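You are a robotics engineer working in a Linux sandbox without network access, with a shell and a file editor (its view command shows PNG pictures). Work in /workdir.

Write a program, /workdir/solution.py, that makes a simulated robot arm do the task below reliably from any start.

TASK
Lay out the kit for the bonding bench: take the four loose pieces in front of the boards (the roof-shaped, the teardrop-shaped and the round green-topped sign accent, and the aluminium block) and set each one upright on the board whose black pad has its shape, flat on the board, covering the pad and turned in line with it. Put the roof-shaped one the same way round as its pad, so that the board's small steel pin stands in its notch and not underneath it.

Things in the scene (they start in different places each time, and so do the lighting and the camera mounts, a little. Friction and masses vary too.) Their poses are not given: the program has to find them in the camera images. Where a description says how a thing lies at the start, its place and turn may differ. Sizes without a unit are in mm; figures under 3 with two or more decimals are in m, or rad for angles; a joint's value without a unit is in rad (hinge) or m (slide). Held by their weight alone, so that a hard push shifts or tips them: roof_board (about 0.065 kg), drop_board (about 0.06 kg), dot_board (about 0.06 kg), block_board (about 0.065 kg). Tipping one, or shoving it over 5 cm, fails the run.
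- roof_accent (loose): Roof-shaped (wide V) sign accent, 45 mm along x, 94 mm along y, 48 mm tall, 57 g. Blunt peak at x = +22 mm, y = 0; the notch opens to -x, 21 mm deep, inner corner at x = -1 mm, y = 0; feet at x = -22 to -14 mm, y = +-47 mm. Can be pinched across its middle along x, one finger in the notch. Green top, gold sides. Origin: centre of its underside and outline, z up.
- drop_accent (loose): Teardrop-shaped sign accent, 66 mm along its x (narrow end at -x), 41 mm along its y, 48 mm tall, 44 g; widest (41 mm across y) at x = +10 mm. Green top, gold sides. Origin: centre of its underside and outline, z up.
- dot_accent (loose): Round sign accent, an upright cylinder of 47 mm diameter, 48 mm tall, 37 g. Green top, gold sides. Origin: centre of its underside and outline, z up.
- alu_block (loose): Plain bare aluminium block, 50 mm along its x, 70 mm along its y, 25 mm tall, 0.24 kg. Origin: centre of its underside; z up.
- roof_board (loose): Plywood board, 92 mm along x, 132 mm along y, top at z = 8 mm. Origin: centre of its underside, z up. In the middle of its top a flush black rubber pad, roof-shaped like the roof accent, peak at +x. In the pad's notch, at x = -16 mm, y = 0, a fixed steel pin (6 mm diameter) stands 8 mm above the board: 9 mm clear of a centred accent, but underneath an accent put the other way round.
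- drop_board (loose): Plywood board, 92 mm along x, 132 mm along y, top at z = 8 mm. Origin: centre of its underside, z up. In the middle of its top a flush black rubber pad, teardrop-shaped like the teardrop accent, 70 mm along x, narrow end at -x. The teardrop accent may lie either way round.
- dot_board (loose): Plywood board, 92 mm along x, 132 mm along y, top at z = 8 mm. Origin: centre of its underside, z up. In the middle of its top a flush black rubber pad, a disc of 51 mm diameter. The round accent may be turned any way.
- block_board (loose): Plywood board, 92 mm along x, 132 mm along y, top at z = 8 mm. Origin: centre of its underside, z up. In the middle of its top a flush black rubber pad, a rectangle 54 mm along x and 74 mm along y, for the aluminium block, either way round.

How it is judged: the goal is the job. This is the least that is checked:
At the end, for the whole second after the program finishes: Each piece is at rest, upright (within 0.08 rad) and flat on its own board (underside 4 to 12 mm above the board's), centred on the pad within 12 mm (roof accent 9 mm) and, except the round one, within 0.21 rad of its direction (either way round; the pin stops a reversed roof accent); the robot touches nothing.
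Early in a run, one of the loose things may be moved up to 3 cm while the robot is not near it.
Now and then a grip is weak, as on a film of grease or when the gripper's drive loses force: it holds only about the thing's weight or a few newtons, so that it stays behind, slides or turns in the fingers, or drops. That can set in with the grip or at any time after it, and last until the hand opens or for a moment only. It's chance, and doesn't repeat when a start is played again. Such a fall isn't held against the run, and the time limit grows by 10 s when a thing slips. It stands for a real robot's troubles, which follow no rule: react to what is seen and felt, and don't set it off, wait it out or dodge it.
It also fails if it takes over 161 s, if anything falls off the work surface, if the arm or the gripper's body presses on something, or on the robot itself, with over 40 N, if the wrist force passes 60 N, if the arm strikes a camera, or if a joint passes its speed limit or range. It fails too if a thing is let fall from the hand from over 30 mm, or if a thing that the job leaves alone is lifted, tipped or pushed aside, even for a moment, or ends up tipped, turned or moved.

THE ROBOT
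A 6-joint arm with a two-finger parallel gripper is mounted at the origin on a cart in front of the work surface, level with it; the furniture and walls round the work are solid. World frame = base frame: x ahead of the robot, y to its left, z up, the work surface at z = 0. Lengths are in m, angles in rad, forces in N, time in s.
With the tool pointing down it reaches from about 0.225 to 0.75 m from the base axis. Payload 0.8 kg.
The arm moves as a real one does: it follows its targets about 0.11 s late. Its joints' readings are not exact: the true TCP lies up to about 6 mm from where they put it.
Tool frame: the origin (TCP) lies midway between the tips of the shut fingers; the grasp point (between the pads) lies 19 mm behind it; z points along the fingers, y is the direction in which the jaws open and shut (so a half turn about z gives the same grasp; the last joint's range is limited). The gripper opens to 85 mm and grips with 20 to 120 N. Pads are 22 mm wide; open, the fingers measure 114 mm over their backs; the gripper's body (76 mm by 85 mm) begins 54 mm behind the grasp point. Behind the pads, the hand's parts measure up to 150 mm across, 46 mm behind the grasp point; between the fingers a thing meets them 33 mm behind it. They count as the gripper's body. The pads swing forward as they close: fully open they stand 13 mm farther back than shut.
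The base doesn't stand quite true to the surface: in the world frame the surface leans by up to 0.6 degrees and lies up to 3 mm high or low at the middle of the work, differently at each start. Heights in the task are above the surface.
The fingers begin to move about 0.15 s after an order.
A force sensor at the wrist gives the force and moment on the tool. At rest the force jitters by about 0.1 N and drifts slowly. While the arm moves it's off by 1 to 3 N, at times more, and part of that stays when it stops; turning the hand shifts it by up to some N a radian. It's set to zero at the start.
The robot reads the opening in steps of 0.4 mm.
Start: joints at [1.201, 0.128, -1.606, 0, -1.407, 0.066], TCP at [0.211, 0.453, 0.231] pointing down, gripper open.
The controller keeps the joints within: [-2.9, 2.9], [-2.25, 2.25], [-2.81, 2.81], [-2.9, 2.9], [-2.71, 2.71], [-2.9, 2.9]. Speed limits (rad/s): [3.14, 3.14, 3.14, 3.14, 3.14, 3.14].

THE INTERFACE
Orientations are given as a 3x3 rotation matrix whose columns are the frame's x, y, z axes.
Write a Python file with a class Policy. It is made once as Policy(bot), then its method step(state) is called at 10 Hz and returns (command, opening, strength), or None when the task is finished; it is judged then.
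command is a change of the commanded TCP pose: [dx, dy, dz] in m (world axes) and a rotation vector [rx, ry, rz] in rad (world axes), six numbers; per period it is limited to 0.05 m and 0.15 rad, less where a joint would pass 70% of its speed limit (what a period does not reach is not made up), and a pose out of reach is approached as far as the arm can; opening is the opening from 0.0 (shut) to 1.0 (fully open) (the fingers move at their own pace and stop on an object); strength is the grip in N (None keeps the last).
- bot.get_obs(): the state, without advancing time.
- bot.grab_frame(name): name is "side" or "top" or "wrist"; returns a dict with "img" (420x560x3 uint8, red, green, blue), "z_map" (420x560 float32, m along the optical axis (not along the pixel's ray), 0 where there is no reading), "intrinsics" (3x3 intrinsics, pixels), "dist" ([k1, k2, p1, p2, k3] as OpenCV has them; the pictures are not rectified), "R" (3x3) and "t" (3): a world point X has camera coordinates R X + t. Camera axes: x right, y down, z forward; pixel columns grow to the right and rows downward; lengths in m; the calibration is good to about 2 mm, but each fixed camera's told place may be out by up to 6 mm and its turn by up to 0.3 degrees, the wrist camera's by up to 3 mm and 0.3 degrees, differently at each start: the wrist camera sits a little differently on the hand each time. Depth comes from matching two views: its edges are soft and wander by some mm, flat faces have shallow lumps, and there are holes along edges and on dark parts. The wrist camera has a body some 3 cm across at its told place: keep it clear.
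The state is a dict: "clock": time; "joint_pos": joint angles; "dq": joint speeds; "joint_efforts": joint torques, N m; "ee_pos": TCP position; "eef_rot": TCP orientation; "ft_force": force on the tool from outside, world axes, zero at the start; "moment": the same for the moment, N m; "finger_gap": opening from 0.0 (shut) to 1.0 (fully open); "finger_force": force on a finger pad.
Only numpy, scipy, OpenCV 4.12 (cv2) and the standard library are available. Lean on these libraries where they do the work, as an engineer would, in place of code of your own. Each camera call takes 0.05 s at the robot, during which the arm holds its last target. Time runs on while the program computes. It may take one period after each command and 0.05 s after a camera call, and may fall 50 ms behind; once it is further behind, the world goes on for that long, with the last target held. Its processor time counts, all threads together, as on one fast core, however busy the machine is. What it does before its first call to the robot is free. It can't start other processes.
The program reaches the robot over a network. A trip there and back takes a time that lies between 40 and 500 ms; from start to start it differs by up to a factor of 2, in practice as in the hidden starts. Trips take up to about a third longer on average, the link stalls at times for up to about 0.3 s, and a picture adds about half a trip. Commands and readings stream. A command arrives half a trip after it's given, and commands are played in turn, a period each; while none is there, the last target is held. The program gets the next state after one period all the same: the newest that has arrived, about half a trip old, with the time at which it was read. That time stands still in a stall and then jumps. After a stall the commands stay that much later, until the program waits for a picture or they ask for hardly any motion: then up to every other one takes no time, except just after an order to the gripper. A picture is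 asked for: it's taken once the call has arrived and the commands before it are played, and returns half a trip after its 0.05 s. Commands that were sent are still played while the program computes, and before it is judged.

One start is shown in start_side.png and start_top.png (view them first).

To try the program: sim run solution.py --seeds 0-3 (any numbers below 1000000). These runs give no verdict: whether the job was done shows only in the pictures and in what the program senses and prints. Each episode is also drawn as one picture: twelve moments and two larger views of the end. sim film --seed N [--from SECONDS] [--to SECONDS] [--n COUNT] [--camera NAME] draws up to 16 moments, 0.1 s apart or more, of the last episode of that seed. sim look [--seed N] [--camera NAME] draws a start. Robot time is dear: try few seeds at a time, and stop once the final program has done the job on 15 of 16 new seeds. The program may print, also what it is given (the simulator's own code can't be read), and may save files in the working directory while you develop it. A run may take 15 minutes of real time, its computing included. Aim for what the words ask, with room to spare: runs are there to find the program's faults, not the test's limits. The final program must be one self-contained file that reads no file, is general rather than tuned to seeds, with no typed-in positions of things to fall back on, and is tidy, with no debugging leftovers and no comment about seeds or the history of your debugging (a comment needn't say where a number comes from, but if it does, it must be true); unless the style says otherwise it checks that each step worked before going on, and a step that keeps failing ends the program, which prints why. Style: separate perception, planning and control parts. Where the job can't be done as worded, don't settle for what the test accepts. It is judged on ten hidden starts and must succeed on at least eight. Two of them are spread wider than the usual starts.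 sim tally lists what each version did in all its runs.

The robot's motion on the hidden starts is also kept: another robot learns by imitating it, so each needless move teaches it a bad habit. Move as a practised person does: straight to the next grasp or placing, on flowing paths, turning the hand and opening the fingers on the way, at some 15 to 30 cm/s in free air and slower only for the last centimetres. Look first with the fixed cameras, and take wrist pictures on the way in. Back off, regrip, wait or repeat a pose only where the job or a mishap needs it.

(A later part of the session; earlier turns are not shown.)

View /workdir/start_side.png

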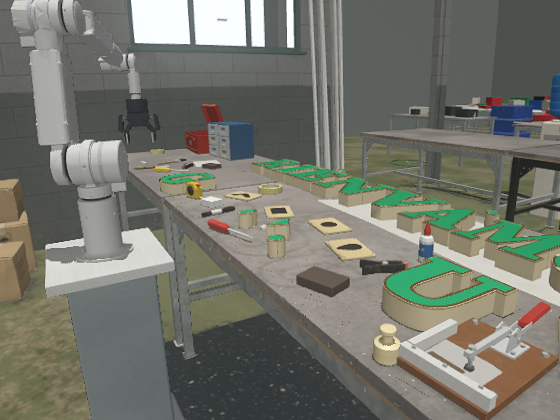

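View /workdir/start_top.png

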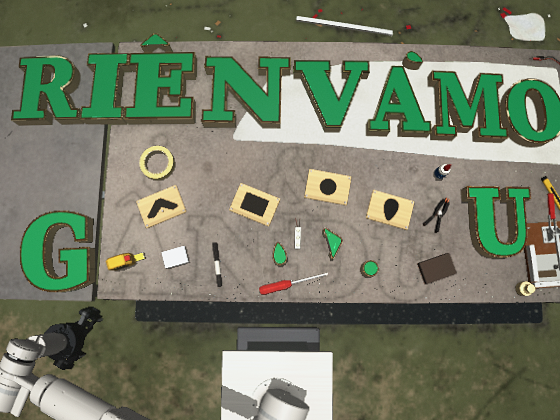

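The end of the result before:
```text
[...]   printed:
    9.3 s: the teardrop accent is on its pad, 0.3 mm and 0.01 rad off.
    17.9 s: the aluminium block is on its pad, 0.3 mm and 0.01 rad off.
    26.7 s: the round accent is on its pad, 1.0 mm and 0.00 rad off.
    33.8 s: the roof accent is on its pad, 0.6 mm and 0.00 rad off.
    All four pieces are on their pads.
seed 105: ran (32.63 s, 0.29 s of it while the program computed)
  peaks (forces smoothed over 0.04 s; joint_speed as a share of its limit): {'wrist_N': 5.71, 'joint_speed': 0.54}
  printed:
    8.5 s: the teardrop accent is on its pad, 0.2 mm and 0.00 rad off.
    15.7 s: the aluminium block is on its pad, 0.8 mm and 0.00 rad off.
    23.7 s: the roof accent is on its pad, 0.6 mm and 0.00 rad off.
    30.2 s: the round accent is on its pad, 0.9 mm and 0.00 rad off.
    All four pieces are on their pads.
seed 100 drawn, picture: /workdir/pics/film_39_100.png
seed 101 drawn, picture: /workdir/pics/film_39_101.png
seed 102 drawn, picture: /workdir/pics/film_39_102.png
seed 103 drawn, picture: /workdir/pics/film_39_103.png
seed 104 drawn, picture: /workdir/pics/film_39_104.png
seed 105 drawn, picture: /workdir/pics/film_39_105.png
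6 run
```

```bash
cd /workdir; cat > ends.py <<'E'
import sys,glob,subprocess,cv2,numpy as np,os
rows=[]
for s in sys.argv[1:]:
    p=subprocess.run(['sim','look','--seed',s,'--camera','top'],capture_output=True,text=True).stdout.split()[-1]
    a=cv2.resize(cv2.imread(p),(600,450)); b=cv2.imread(max(glob.glob(f'pics/film_*_{s}.png'),key=os.path.getmtime))[675:1125,600:1200]
    d=cv2.convertScaleAbs(cv2.absdiff(cv2.GaussianBlur(a,(3,3),0),cv2.GaussianBlur(b,(3,3),0)),alpha=3)
    r=cv2.resize(np.hstack([b[130:330,90:540],d[130:330,90:540]]),None,fx=1.7,fy=1.7,interpolation=cv2.INTER_CUBIC); cv2.putText(r,s,(5,25),0,.8,(0,255,255),2); rows.append(r)
cv2.imwrite('m.png',np.vstack(rows))
E
python3 ends.py 100 101 102 103 104 105; sim film --seed 103 --from 25.6 --to 31 --n 16 --camera wrist
```

View /workdir/m.png

View /workdir/pics/part_3_103.png

```text
picture: /workdir/pics/part_3_103.png
```

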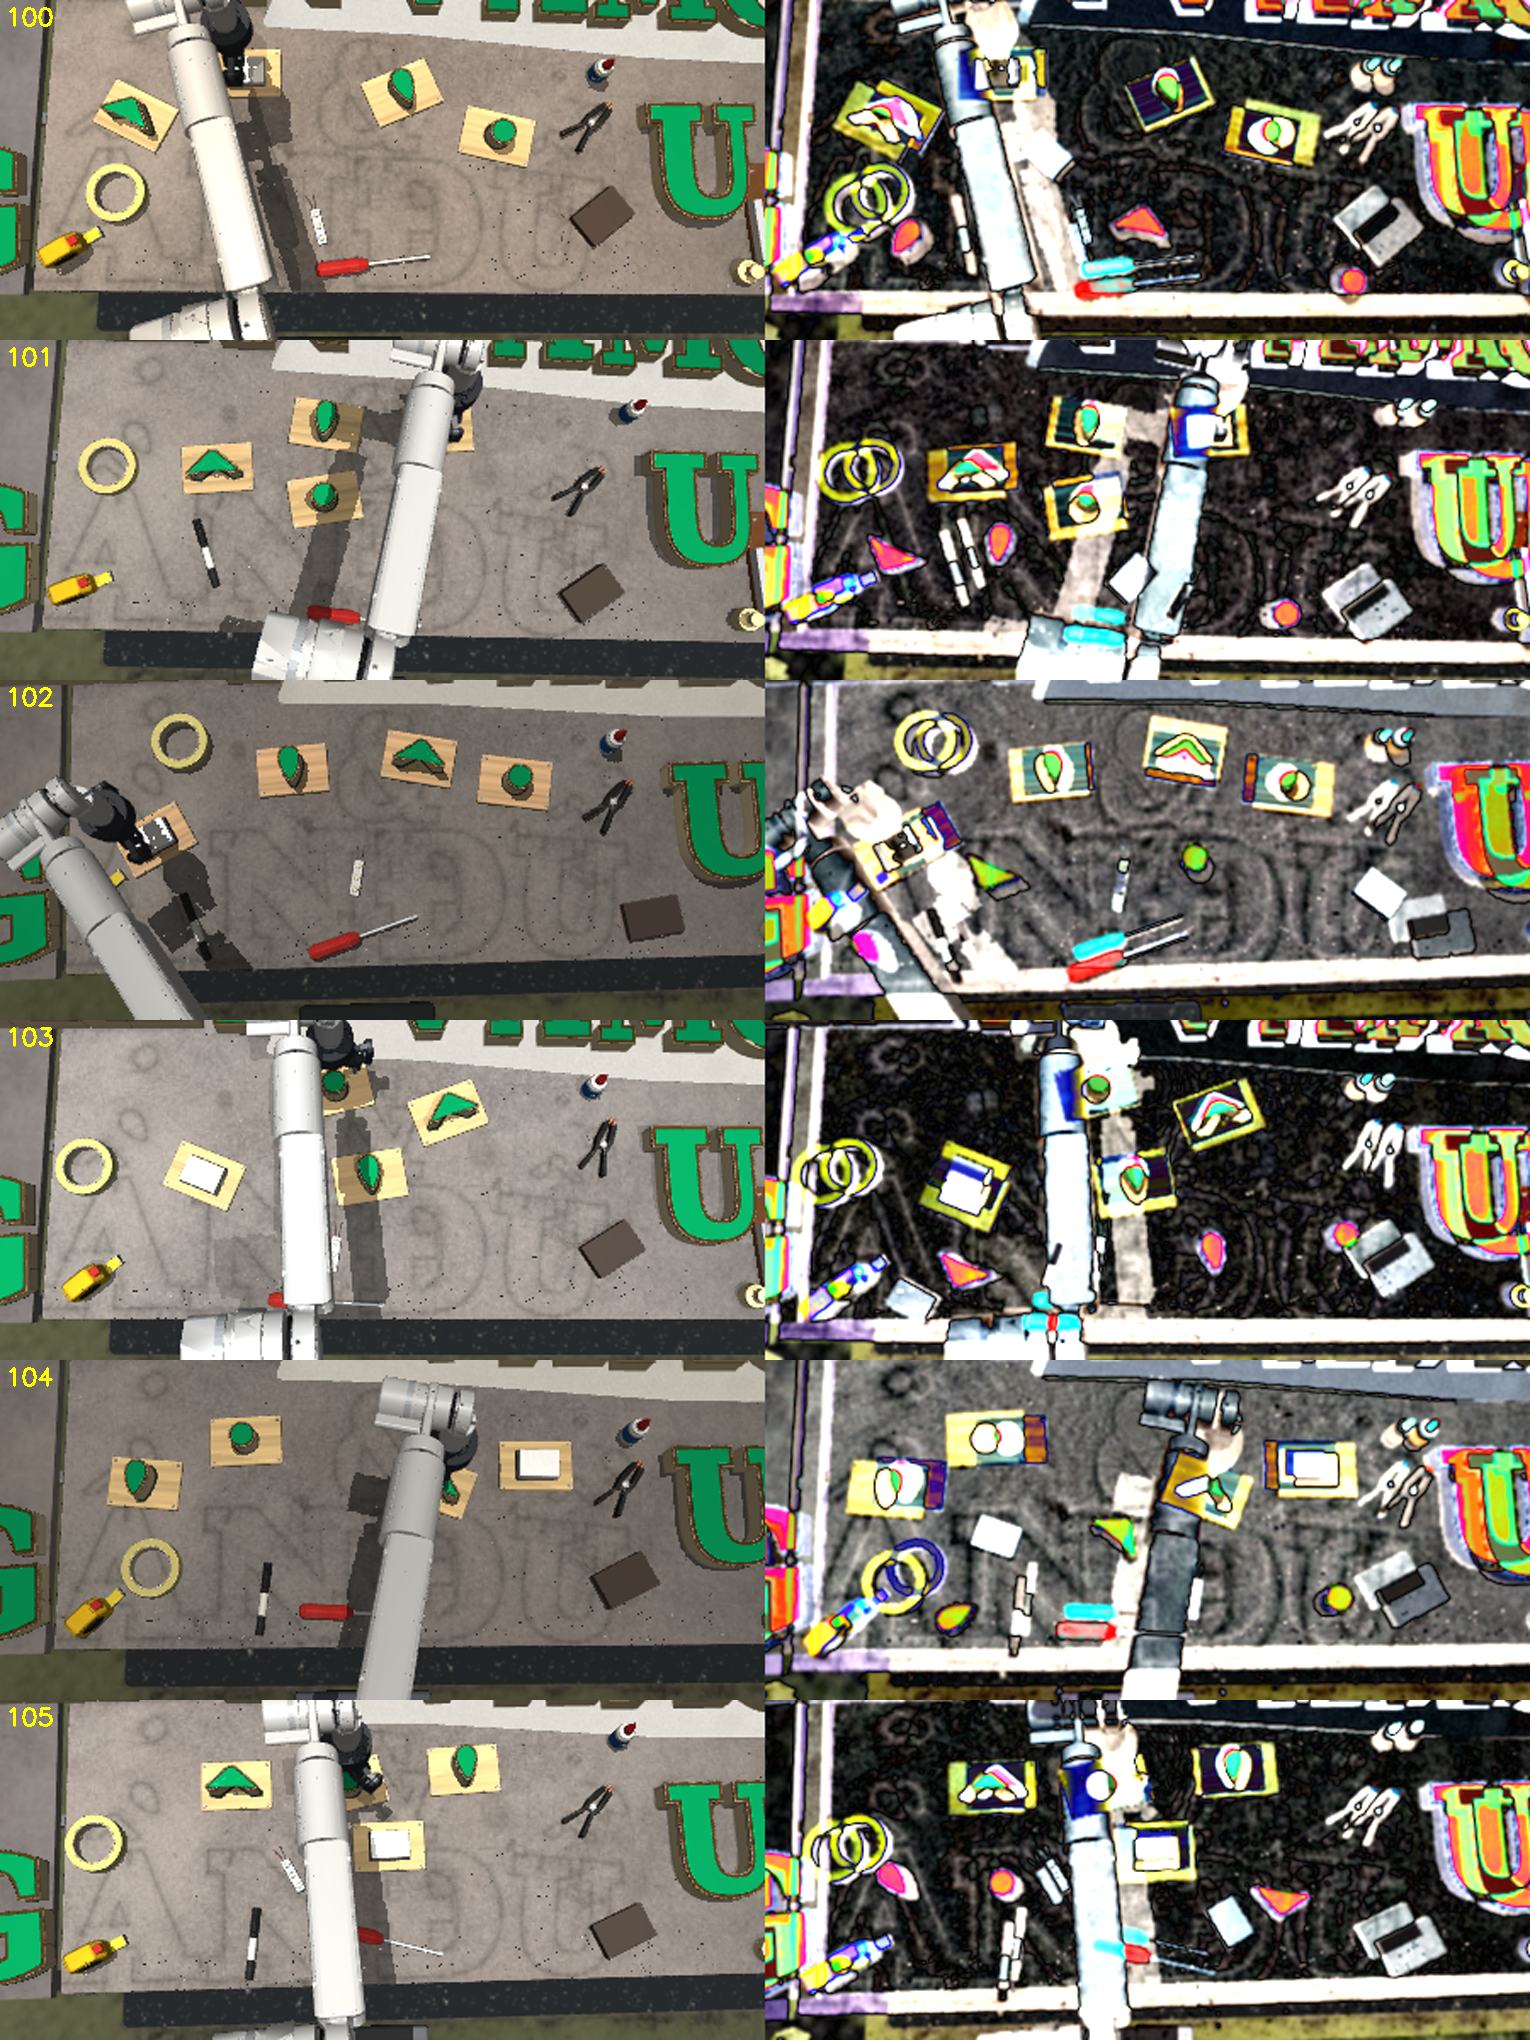

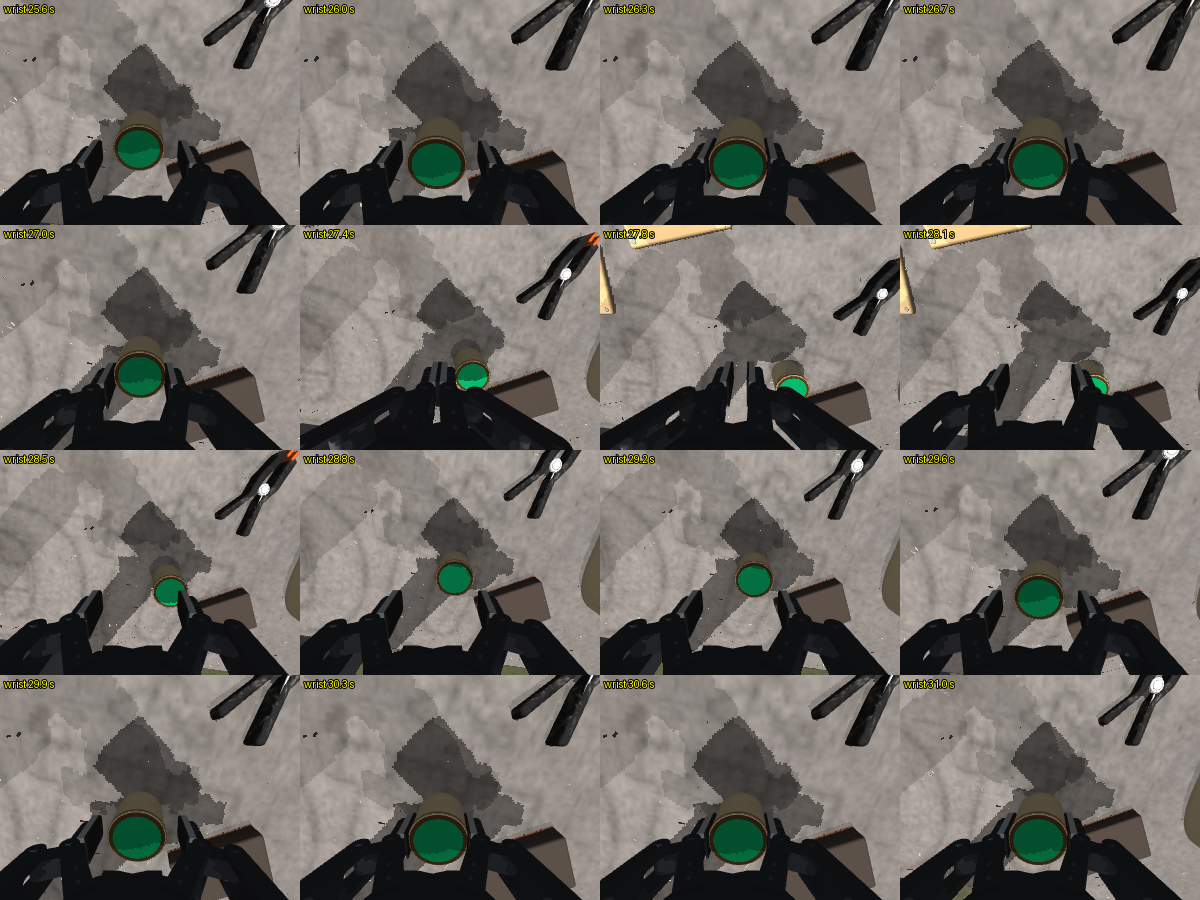

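```bash
cd /workdir; sim run solution.py --seeds 106-110 | grep -v drawn;  sim run solution.py --seeds 111-115 | grep -v drawn
```

```bash
cd /workdir; cat > ends.py <<'E'
import sys,glob,subprocess,cv2,numpy as np,os
from scipy.interpolate import RBFInterpolator
rows=[]
for s in sys.argv[2:]:
    p=subprocess.run(['sim','look','--seed',s,'--camera','top'],capture_output=True,text=True).stdout.split()[-1]
    a=cv2.imread(p); full=cv2.imread(max(glob.glob(f'pics/film_*_{s}.png'),key=os.path.getmtime)); b=full[675:1125,600:1200]
    sf=cv2.SIFT_create(contrastThreshold=.02); (ka,da),(kb,db)=(sf.detectAndCompute(x,None) for x in(a,b))
    m=[x for x,y in cv2.BFMatcher().knnMatch(da,db,2) if x.distance<.7*y.distance]
    A=np.float32([ka[x.queryIdx].pt for x in m]);B=np.float32([kb[x.trainIdx].pt for x in m]); H,ok=cv2.findHomography(A,B,cv2.RANSAC,3); ok=ok.ravel()>0
    F=lambda P:np.stack([((P[:,0]-300)/300)**i*((P[:,1]-225)/300)**j for i in range(4) for j in range(4-i)],1)
    C=np.linalg.lstsq(F(B[ok]),A[ok],rcond=None)[0]; g=np.stack(np.meshgrid(np.arange(600),np.arange(450)),-1).reshape(-1,2)
    a=cv2.remap(a,(F(g)@C).reshape(450,600,2).astype(np.float32),None,cv2.INTER_LINEAR)
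    ga,gb=(cv2.cvtColor(x,cv2.COLOR_BGR2GRAY).astype(float) for x in(a,b)); ga*=np.median(gb[170:300,120:500])/np.median(ga[170:300,120:500])
    d=np.clip(np.dstack([ga,ga,gb]),0,255).astype(np.uint8)
    r=cv2.resize(np.hstack([b[130:330,90:540],d[130:330,90:540]]),None,fx=1.45,fy=1.45,interpolation=cv2.INTER_CUBIC); cv2.putText(r,s,(5,25),0,.8,(0,255,255),2)
    rows.append(np.hstack([r,cv2.resize(full[675:1125,75:525],(290,290))]))
cv2.imwrite(sys.argv[1],np.vstack(rows))
E
python3 ends.py e1.png 100 101 102 103 104 105; python3 ends.py e2.png 106 107 108 109 110; python3 ends.py e3.png 111 112 113 114 115
```

```text
seed 106: ran (35.46 s, 0.31 s of it while the program computed)
  peaks (forces smoothed over 0.04 s; joint_speed as a share of its limit): {'wrist_N': 7.1, 'joint_speed': 0.5}
  printed:
    9.4 s: the aluminium block is on its pad, 0.3 mm and 0.02 rad off.
    17.3 s: the roof accent is on its pad, 0.8 mm and 0.01 rad off.
    24.9 s: the round accent is on its pad, 0.2 mm and 0.00 rad off.
    32.8 s: the teardrop accent is on its pad, 0.5 mm and 0.00 rad off.
    All four pieces are on their pads.
seed 107: ran (33.96 s, 0.24 s of it while the program computed)
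  peaks (forces smoothed over 0.04 s; joint_speed as a share of its limit): {'wrist_N': 6.58, 'joint_speed': 0.47}
  printed:
    8.3 s: the roof accent is on its pad, 0.8 mm and 0.00 rad off.
    17.8 s: the teardrop accent is on its pad, 0.7 mm and 0.00 rad off.
    24.8 s: the aluminium block is on its pad, 1.0 mm and 0.00 rad off.
    31.4 s: the round accent is on its pad, 0.2 mm and 0.00 rad off.
    All four pieces are on their pads.
seed 108: ran (36.32 s, 0.38 s of it while the program computed)
  peaks (forces smoothed over 0.04 s; joint_speed as a share of its limit): {'wrist_N': 6.65, 'joint_speed': 0.45}
  printed:
    9.7 s: the teardrop accent is on its pad, 0.4 mm and 0.00 rad off.
    18.2 s: the roof accent is on its pad, 0.4 mm and 0.01 rad off.
    26.7 s: the aluminium block is on its pad, 0.6 mm and 0.00 rad off.
    33.6 s: the round accent is on its pad, 0.1 mm and 0.00 rad off.
    All four pieces are on their pads.
seed 109: ran (36.66 s, 0.47 s of it while the program computed)
  peaks (forces smoothed over 0.04 s; joint_speed as a share of its limit): {'wrist_N': 6.73, 'joint_speed': 0.47}
  printed:
    5.7 s: the aluminium block slipped out of the fingers.
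    11.8 s: the round accent is on its pad, 0.2 mm and 0.00 rad off.
    18.6 s: the aluminium block is on its pad, 0.7 mm and 0.02 rad off.
    26.8 s: the teardrop accent is on its pad, 1.4 mm and 0.02 rad off.
    34.2 s: the roof accent is on its pad, 0.8 mm and 0.00 rad off.
    All four pieces are on their pads.
seed 110: ran (37.23 s, 0.31 s of it while the program computed)
  peaks (forces smoothed over 0.04 s; joint_speed as a share of its limit): {'wrist_N': 6.77, 'joint_speed': 0.51}
  printed:
    10.1 s: the aluminium block is on its pad, 0.7 mm and 0.01 rad off.
    17.6 s: the roof accent is on its pad, 0.3 mm and 0.00 rad off.
    25.4 s: the round accent is on its pad, 0.4 mm and 0.00 rad off.
    34.6 s: the teardrop accent is on its pad, 1.2 mm and 0.01 rad off.
    All four pieces are on their pads.
5 run
seed 111: ran (32.64 s, 0.17 s of it while the program computed)
  peaks (forces smoothed over 0.04 s; joint_speed as a share of its limit): {'wrist_N': 7.2, 'joint_speed': 0.41}
  printed:
    7.5 s: the roof accent is on its pad, 0.3 mm and 0.00 rad off.
    14.7 s: the aluminium block is on its pad, 0.5 mm and 0.00 rad off.
    22.5 s: the round accent is on its pad, 0.4 mm and 0.00 rad off.
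    30.2 s: the teardrop accent is on its pad, 0.7 mm and 0.01 rad off.
    All four pieces are on their pads.
seed 112: ran (37.7 s, 0.4 s of it while the program computed)
  peaks (forces smoothed over 0.04 s; joint_speed as a share of its limit): {'wrist_N': 6.66, 'joint_speed': 0.35}
  printed:
    8.8 s: the roof accent is on its pad, 0.9 mm and 0.00 rad off.
    17.4 s: the aluminium block is on its pad, 0.5 mm and 0.00 rad off.
    25.9 s: the round accent is on its pad, 0.7 mm and 0.00 rad off.
    35.0 s: the teardrop accent is on its pad, 0.3 mm and 0.01 rad off.
    All four pieces are on their pads.
seed 113: ran (33.49 s, 0.19 s of it while the program computed)
  peaks (forces smoothed over 0.04 s; joint_speed as a share of its limit): {'wrist_N': 6.19, 'joint_speed': 0.37}
  printed:
    8.5 s: the aluminium block is on its pad, 0.2 mm and 0.01 rad off.
    15.5 s: the roof accent is on its pad, 1.6 mm and 0.00 rad off.
    23.2 s: the round accent is on its pad, 0.5 mm and 0.00 rad off.
    30.9 s: the teardrop accent is on its pad, 0.7 mm and 0.01 rad off.
    All four pieces are on their pads.
seed 114: ran (38.51 s, 0.42 s of it while the program computed)
  peaks (forces smoothed over 0.04 s; joint_speed as a share of its limit): {'wrist_N': 6.99, 'joint_speed': 0.5}
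  printed:
    10.5 s: the roof accent is on its pad, 0.9 mm and 0.01 rad off.
    19.2 s: the teardrop accent is on its pad, 1.3 mm and 0.01 rad off.
    27.9 s: the aluminium block is on its pad, 0.4 mm and 0.02 rad off.
    35.7 s: the round accent is on its pad, 0.3 mm and 0.00 rad off.
    All four pieces are on their pads.
seed 115: ran (31.68 s, 0.28 s of it while the program computed)
  peaks (forces smoothed over 0.04 s; joint_speed as a share of its limit): {'wrist_N': 6.3, 'joint_speed': 0.39}
  printed:
    9.0 s: the aluminium block is on its pad, 0.6 mm and 0.01 rad off.
    15.5 s: the roof accent is on its pad, 0.8 mm and 0.00 rad off.
    22.5 s: the round accent is on its pad, 0.4 mm and 0.00 rad off.
    29.2 s: the teardrop accent is on its pad, 1.0 mm and 0.01 rad off.
    All four pieces are on their pads.
5 run
```

View /workdir/e1.png

View /workdir/e2.png

View /workdir/e3.png

```bash
cd /workdir; sim tally; grep -nE "seed|open\(|pickle|TODO" solution.py; wc -l solution.py
```

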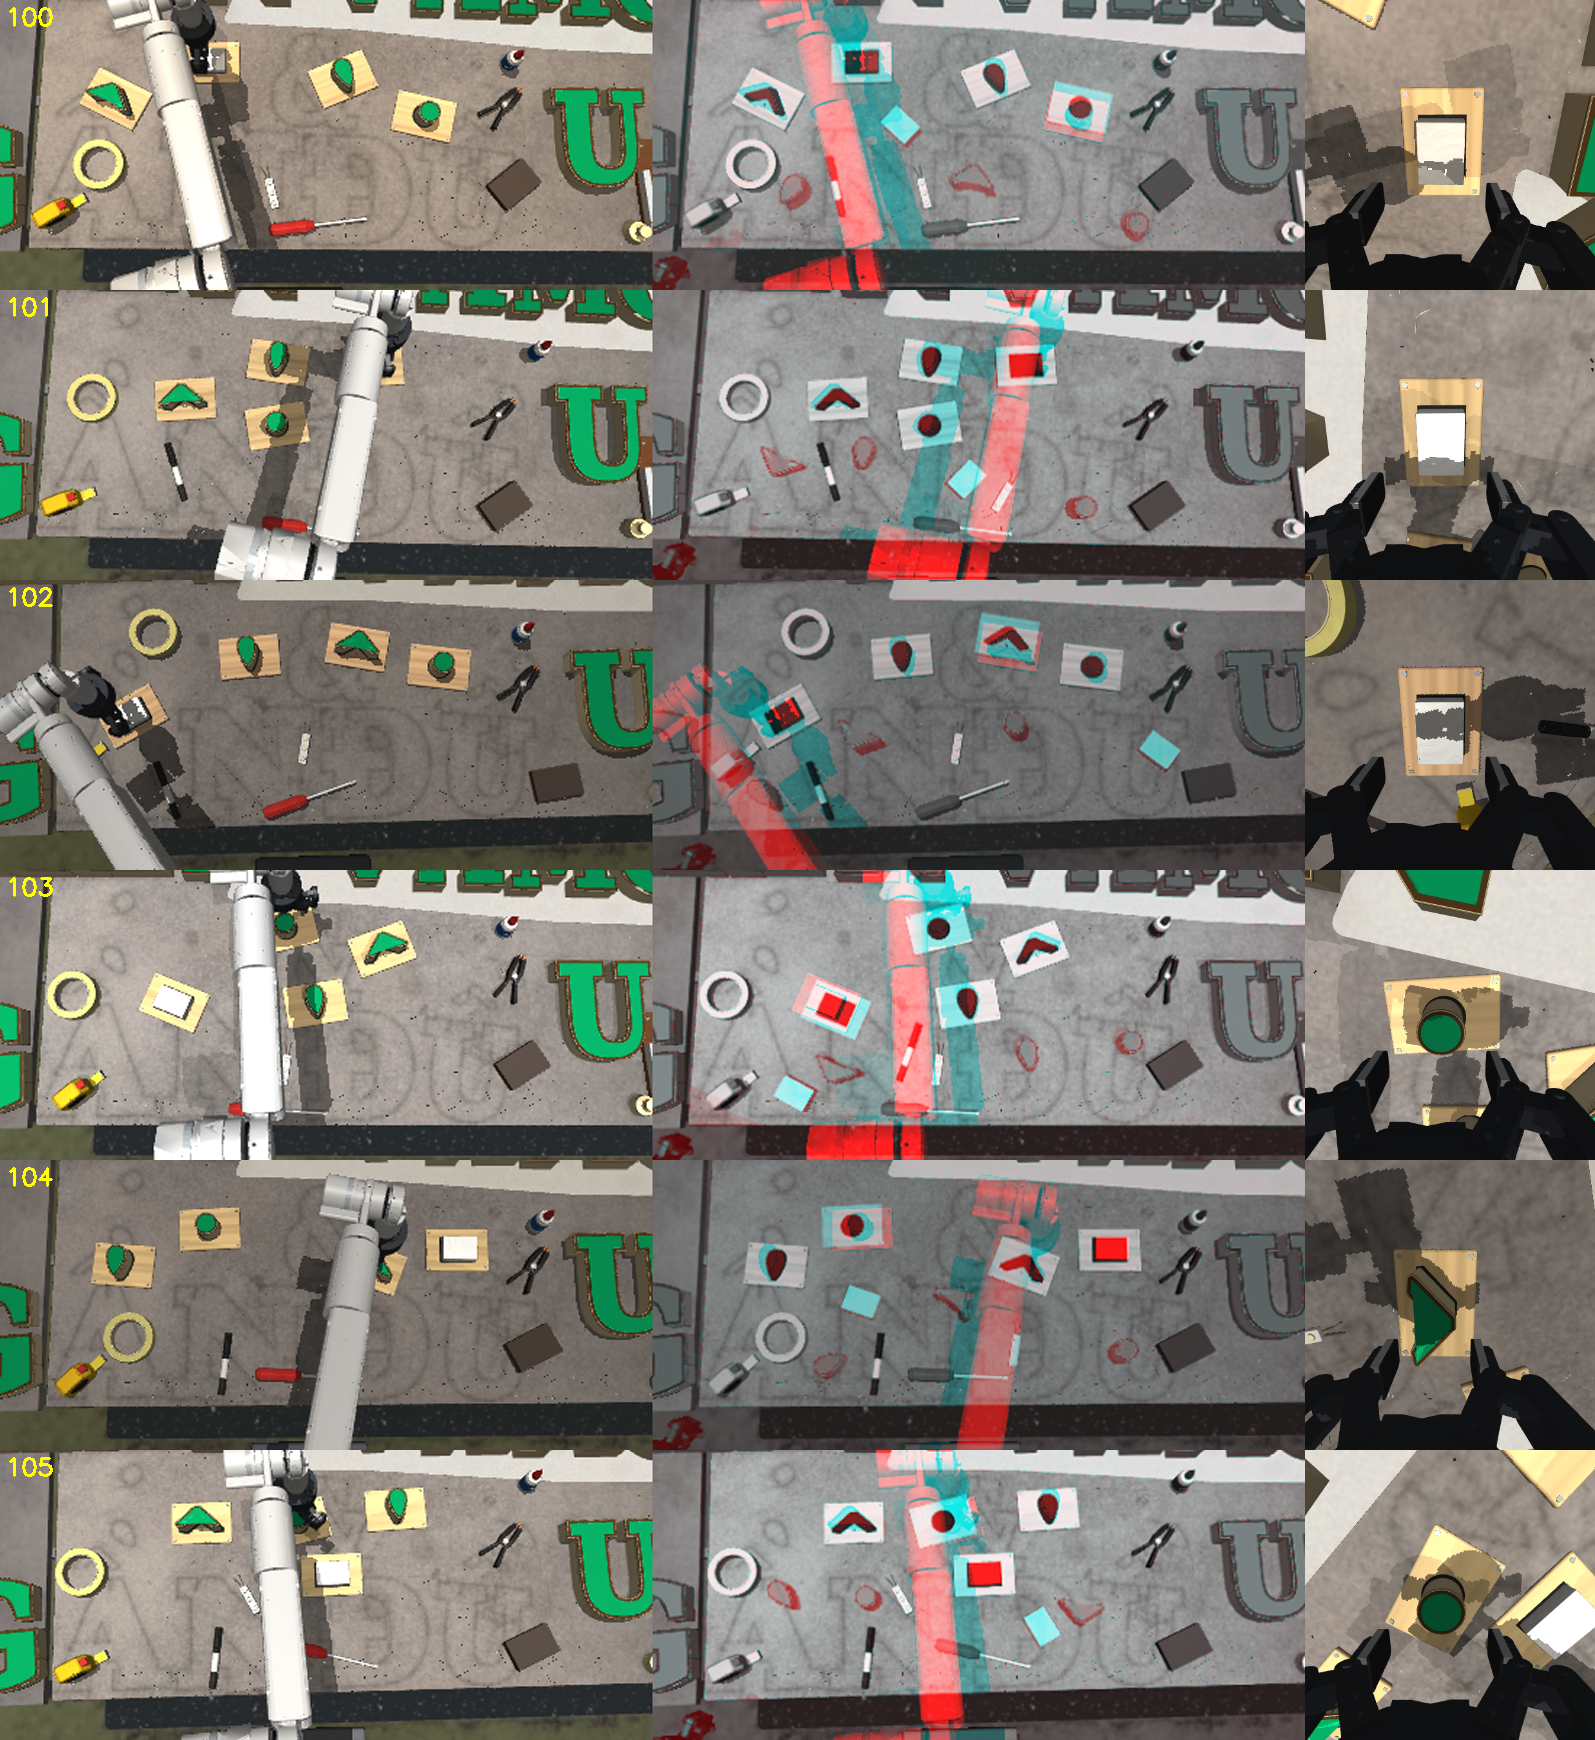

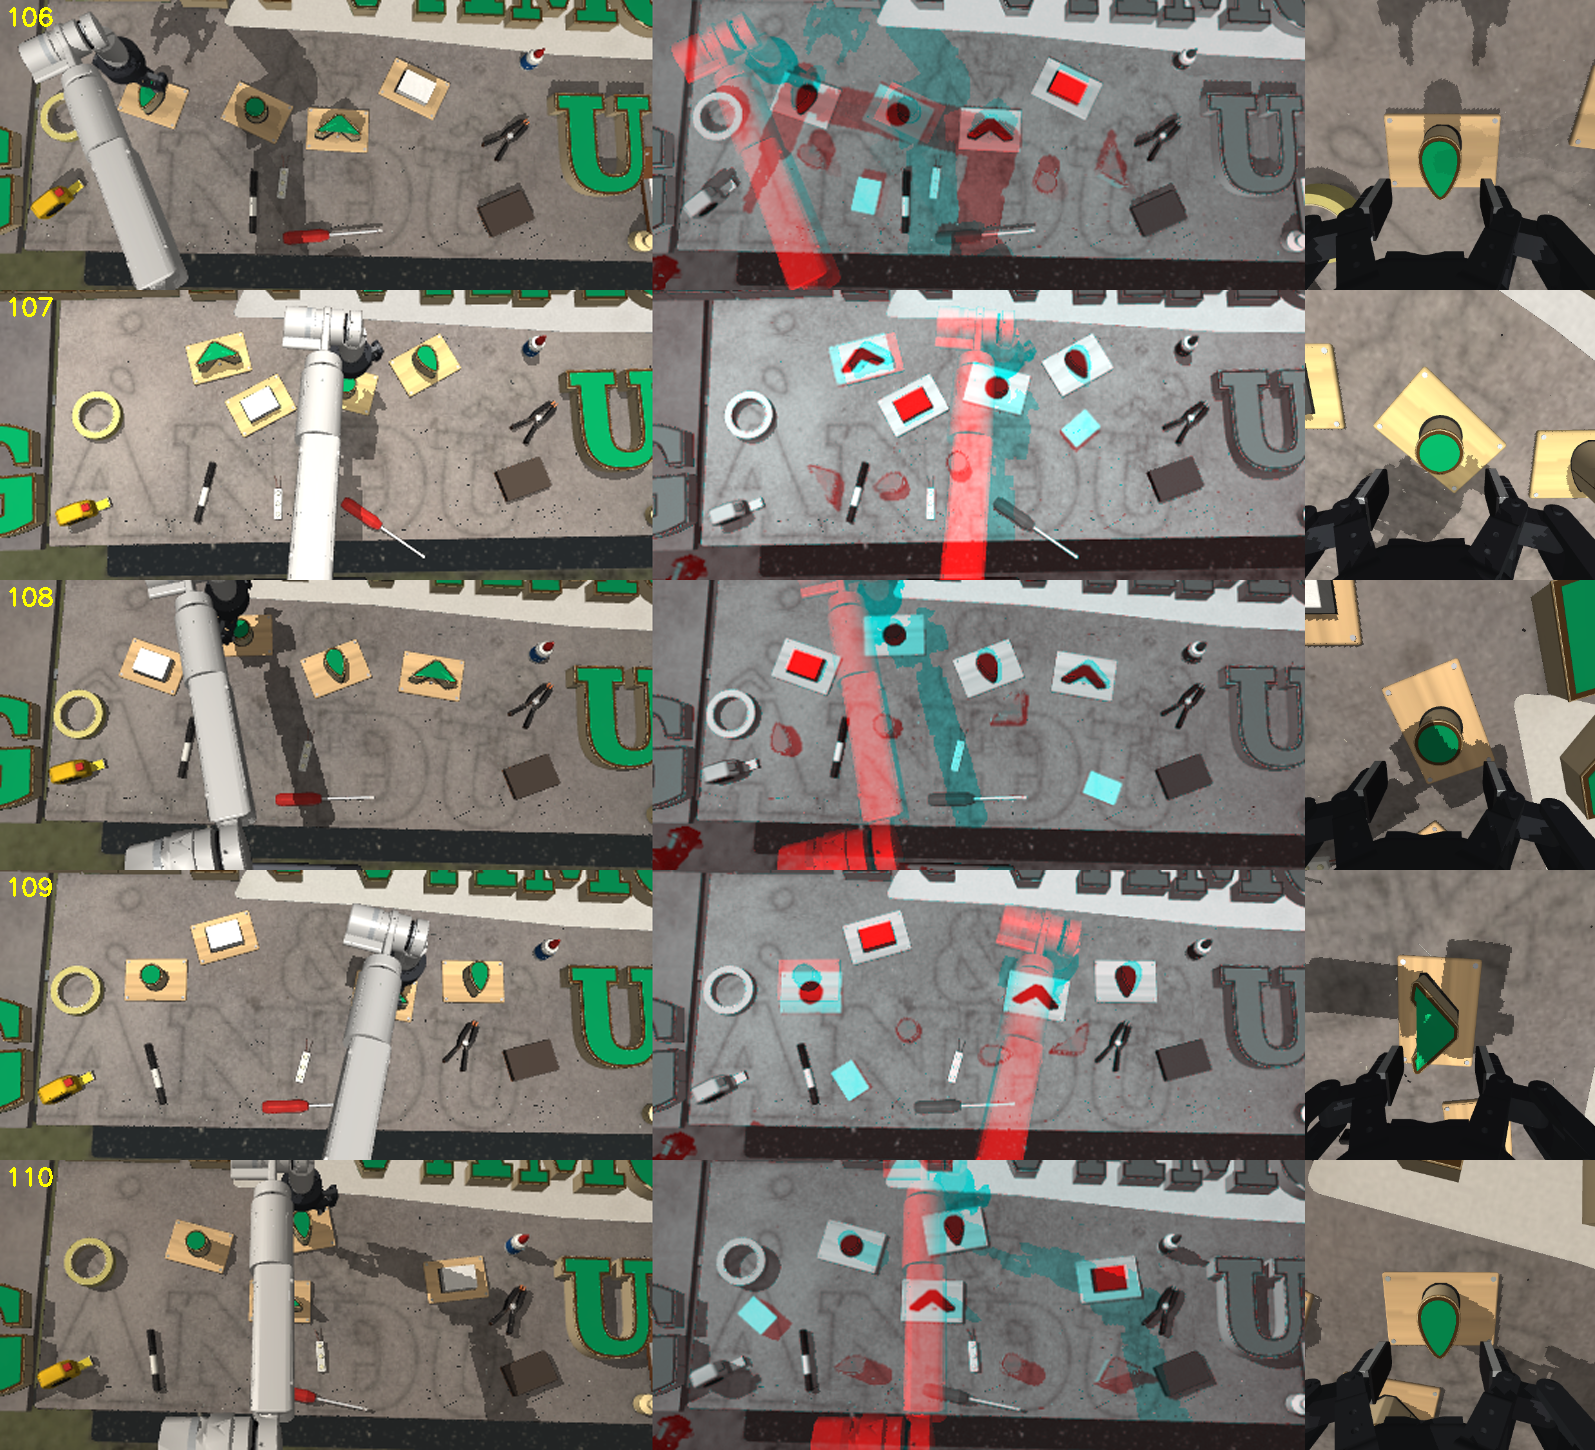

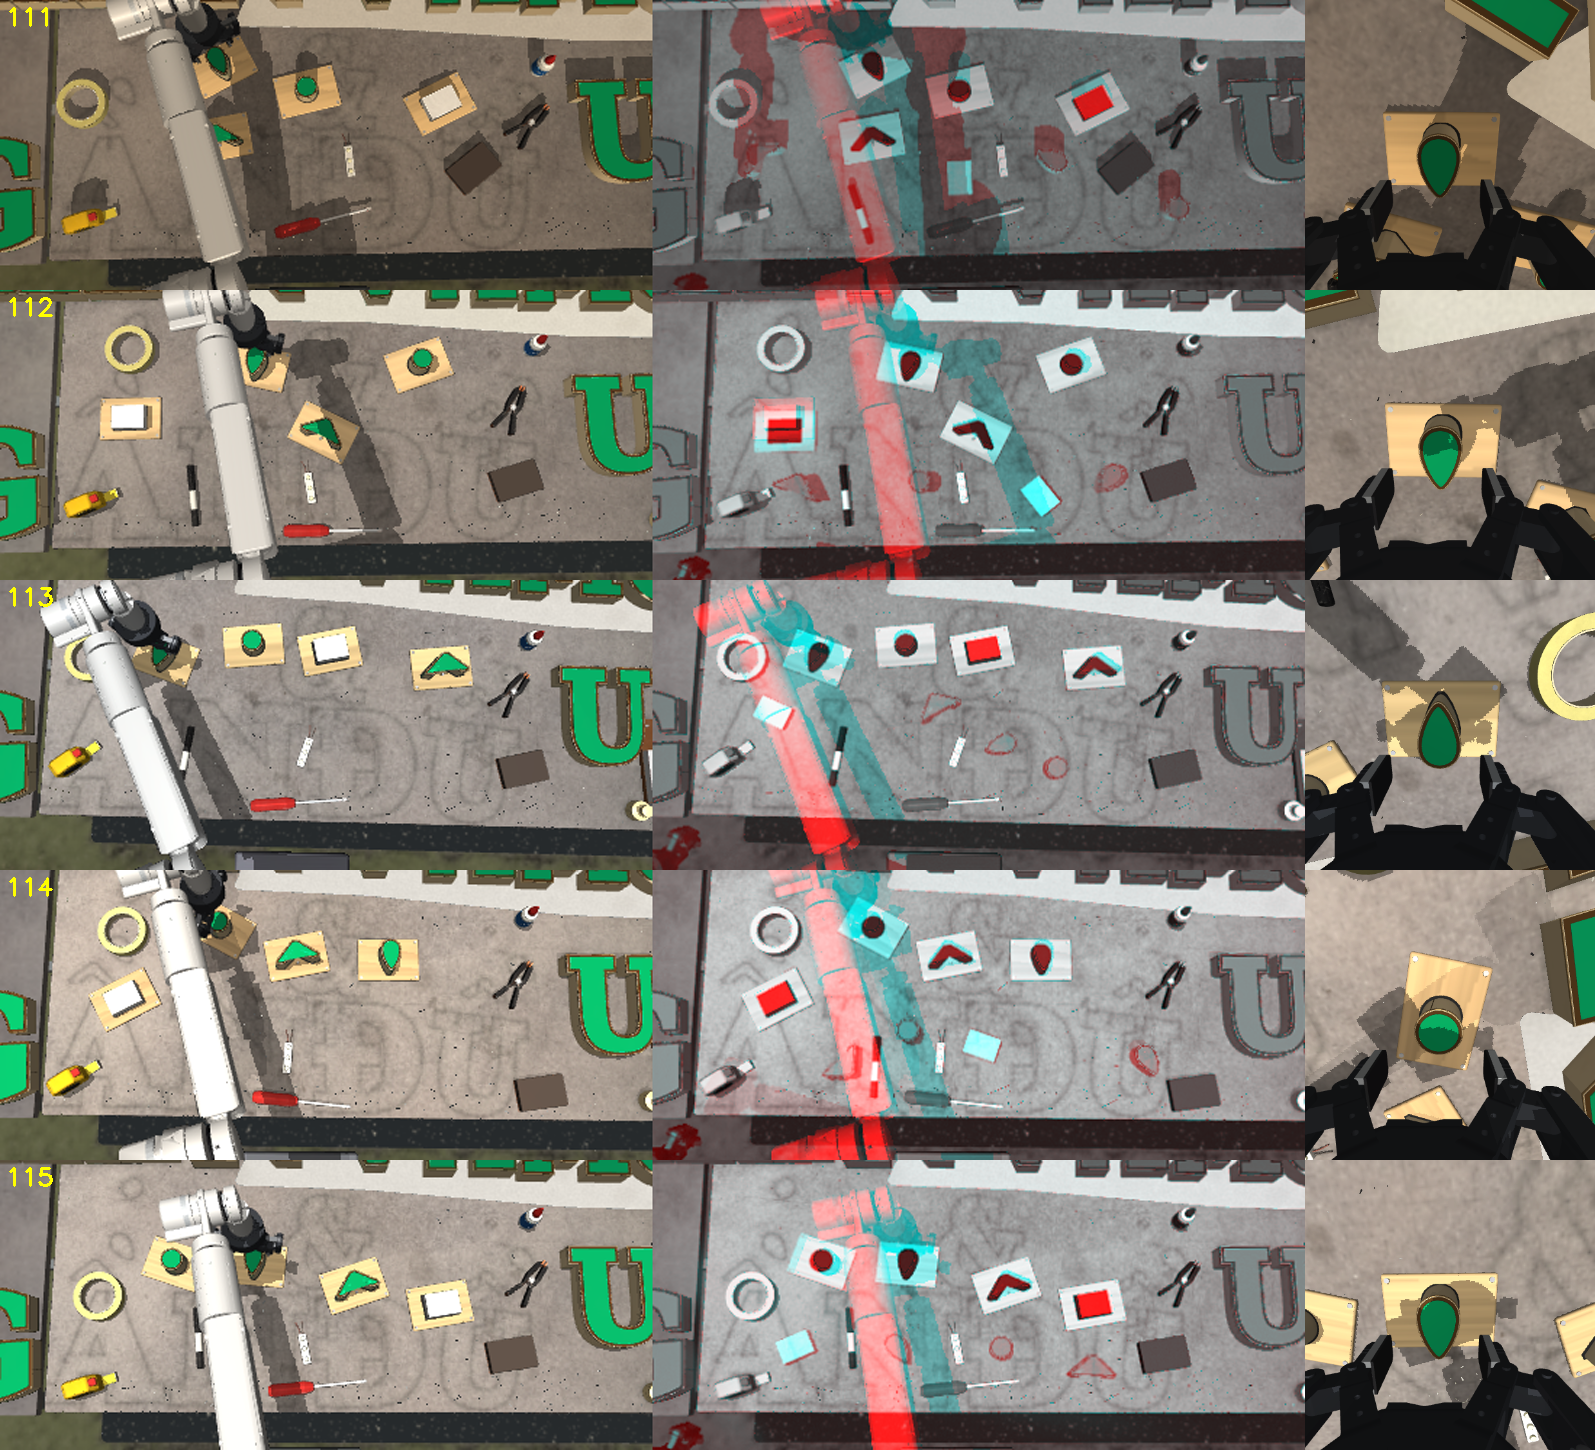

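```text
version 1, grab.py: 1 runs, on seeds 0; peak wrist force 0 N, highest fall 0 mm, largest shift of a thing to be left alone 1 mm
version 2, grab.py: 16 runs, on seeds 0-15; peak wrist force 0 N, highest fall 0 mm, largest shift of a thing to be left alone 1 mm
version 3, explore.py: 1 runs, on seeds 0; peak wrist force 31 N, highest fall 0 mm, largest shift of a thing to be left alone 0 mm
version 4, dev.py: 2 runs, on seeds 0-1; peak wrist force 14 N, highest fall 0 mm, largest shift of a thing to be left alone 0 mm
version 5, dev.py: 6 runs, on seeds 2,4,8-10,15; peak wrist force 7 N, highest fall 0 mm, largest shift of a thing to be left alone 0 mm
version 6, dev.py: 2 runs, on seeds 3,5; peak wrist force 62 N, highest fall 32 mm, largest shift of a thing to be left alone 0 mm
version 7, dev.py: 1 runs, on seeds 6; peak wrist force 54 N, highest fall 0 mm, largest shift of a thing to be left alone 0 mm
version 8, dev.py: 1 runs, on seeds 7; peak wrist force 6 N, highest fall 0 mm, largest shift of a thing to be left alone 0 mm
version 9, dev.py: 1 runs, on seeds 12; peak wrist force 11 N, highest fall 0 mm, largest shift of a thing to be left alone 0 mm
version 10, dev.py: 2 runs, on seeds 5,11; peak wrist force 45 N, highest fall 46 mm, largest shift of a thing to be left alone 0 mm
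version 11, solution.py as it stands: 16 runs, on seeds 100-115; peak wrist force 7 N, highest fall 0 mm, largest shift of a thing to be left alone 0 mm
1093 solution.py
```

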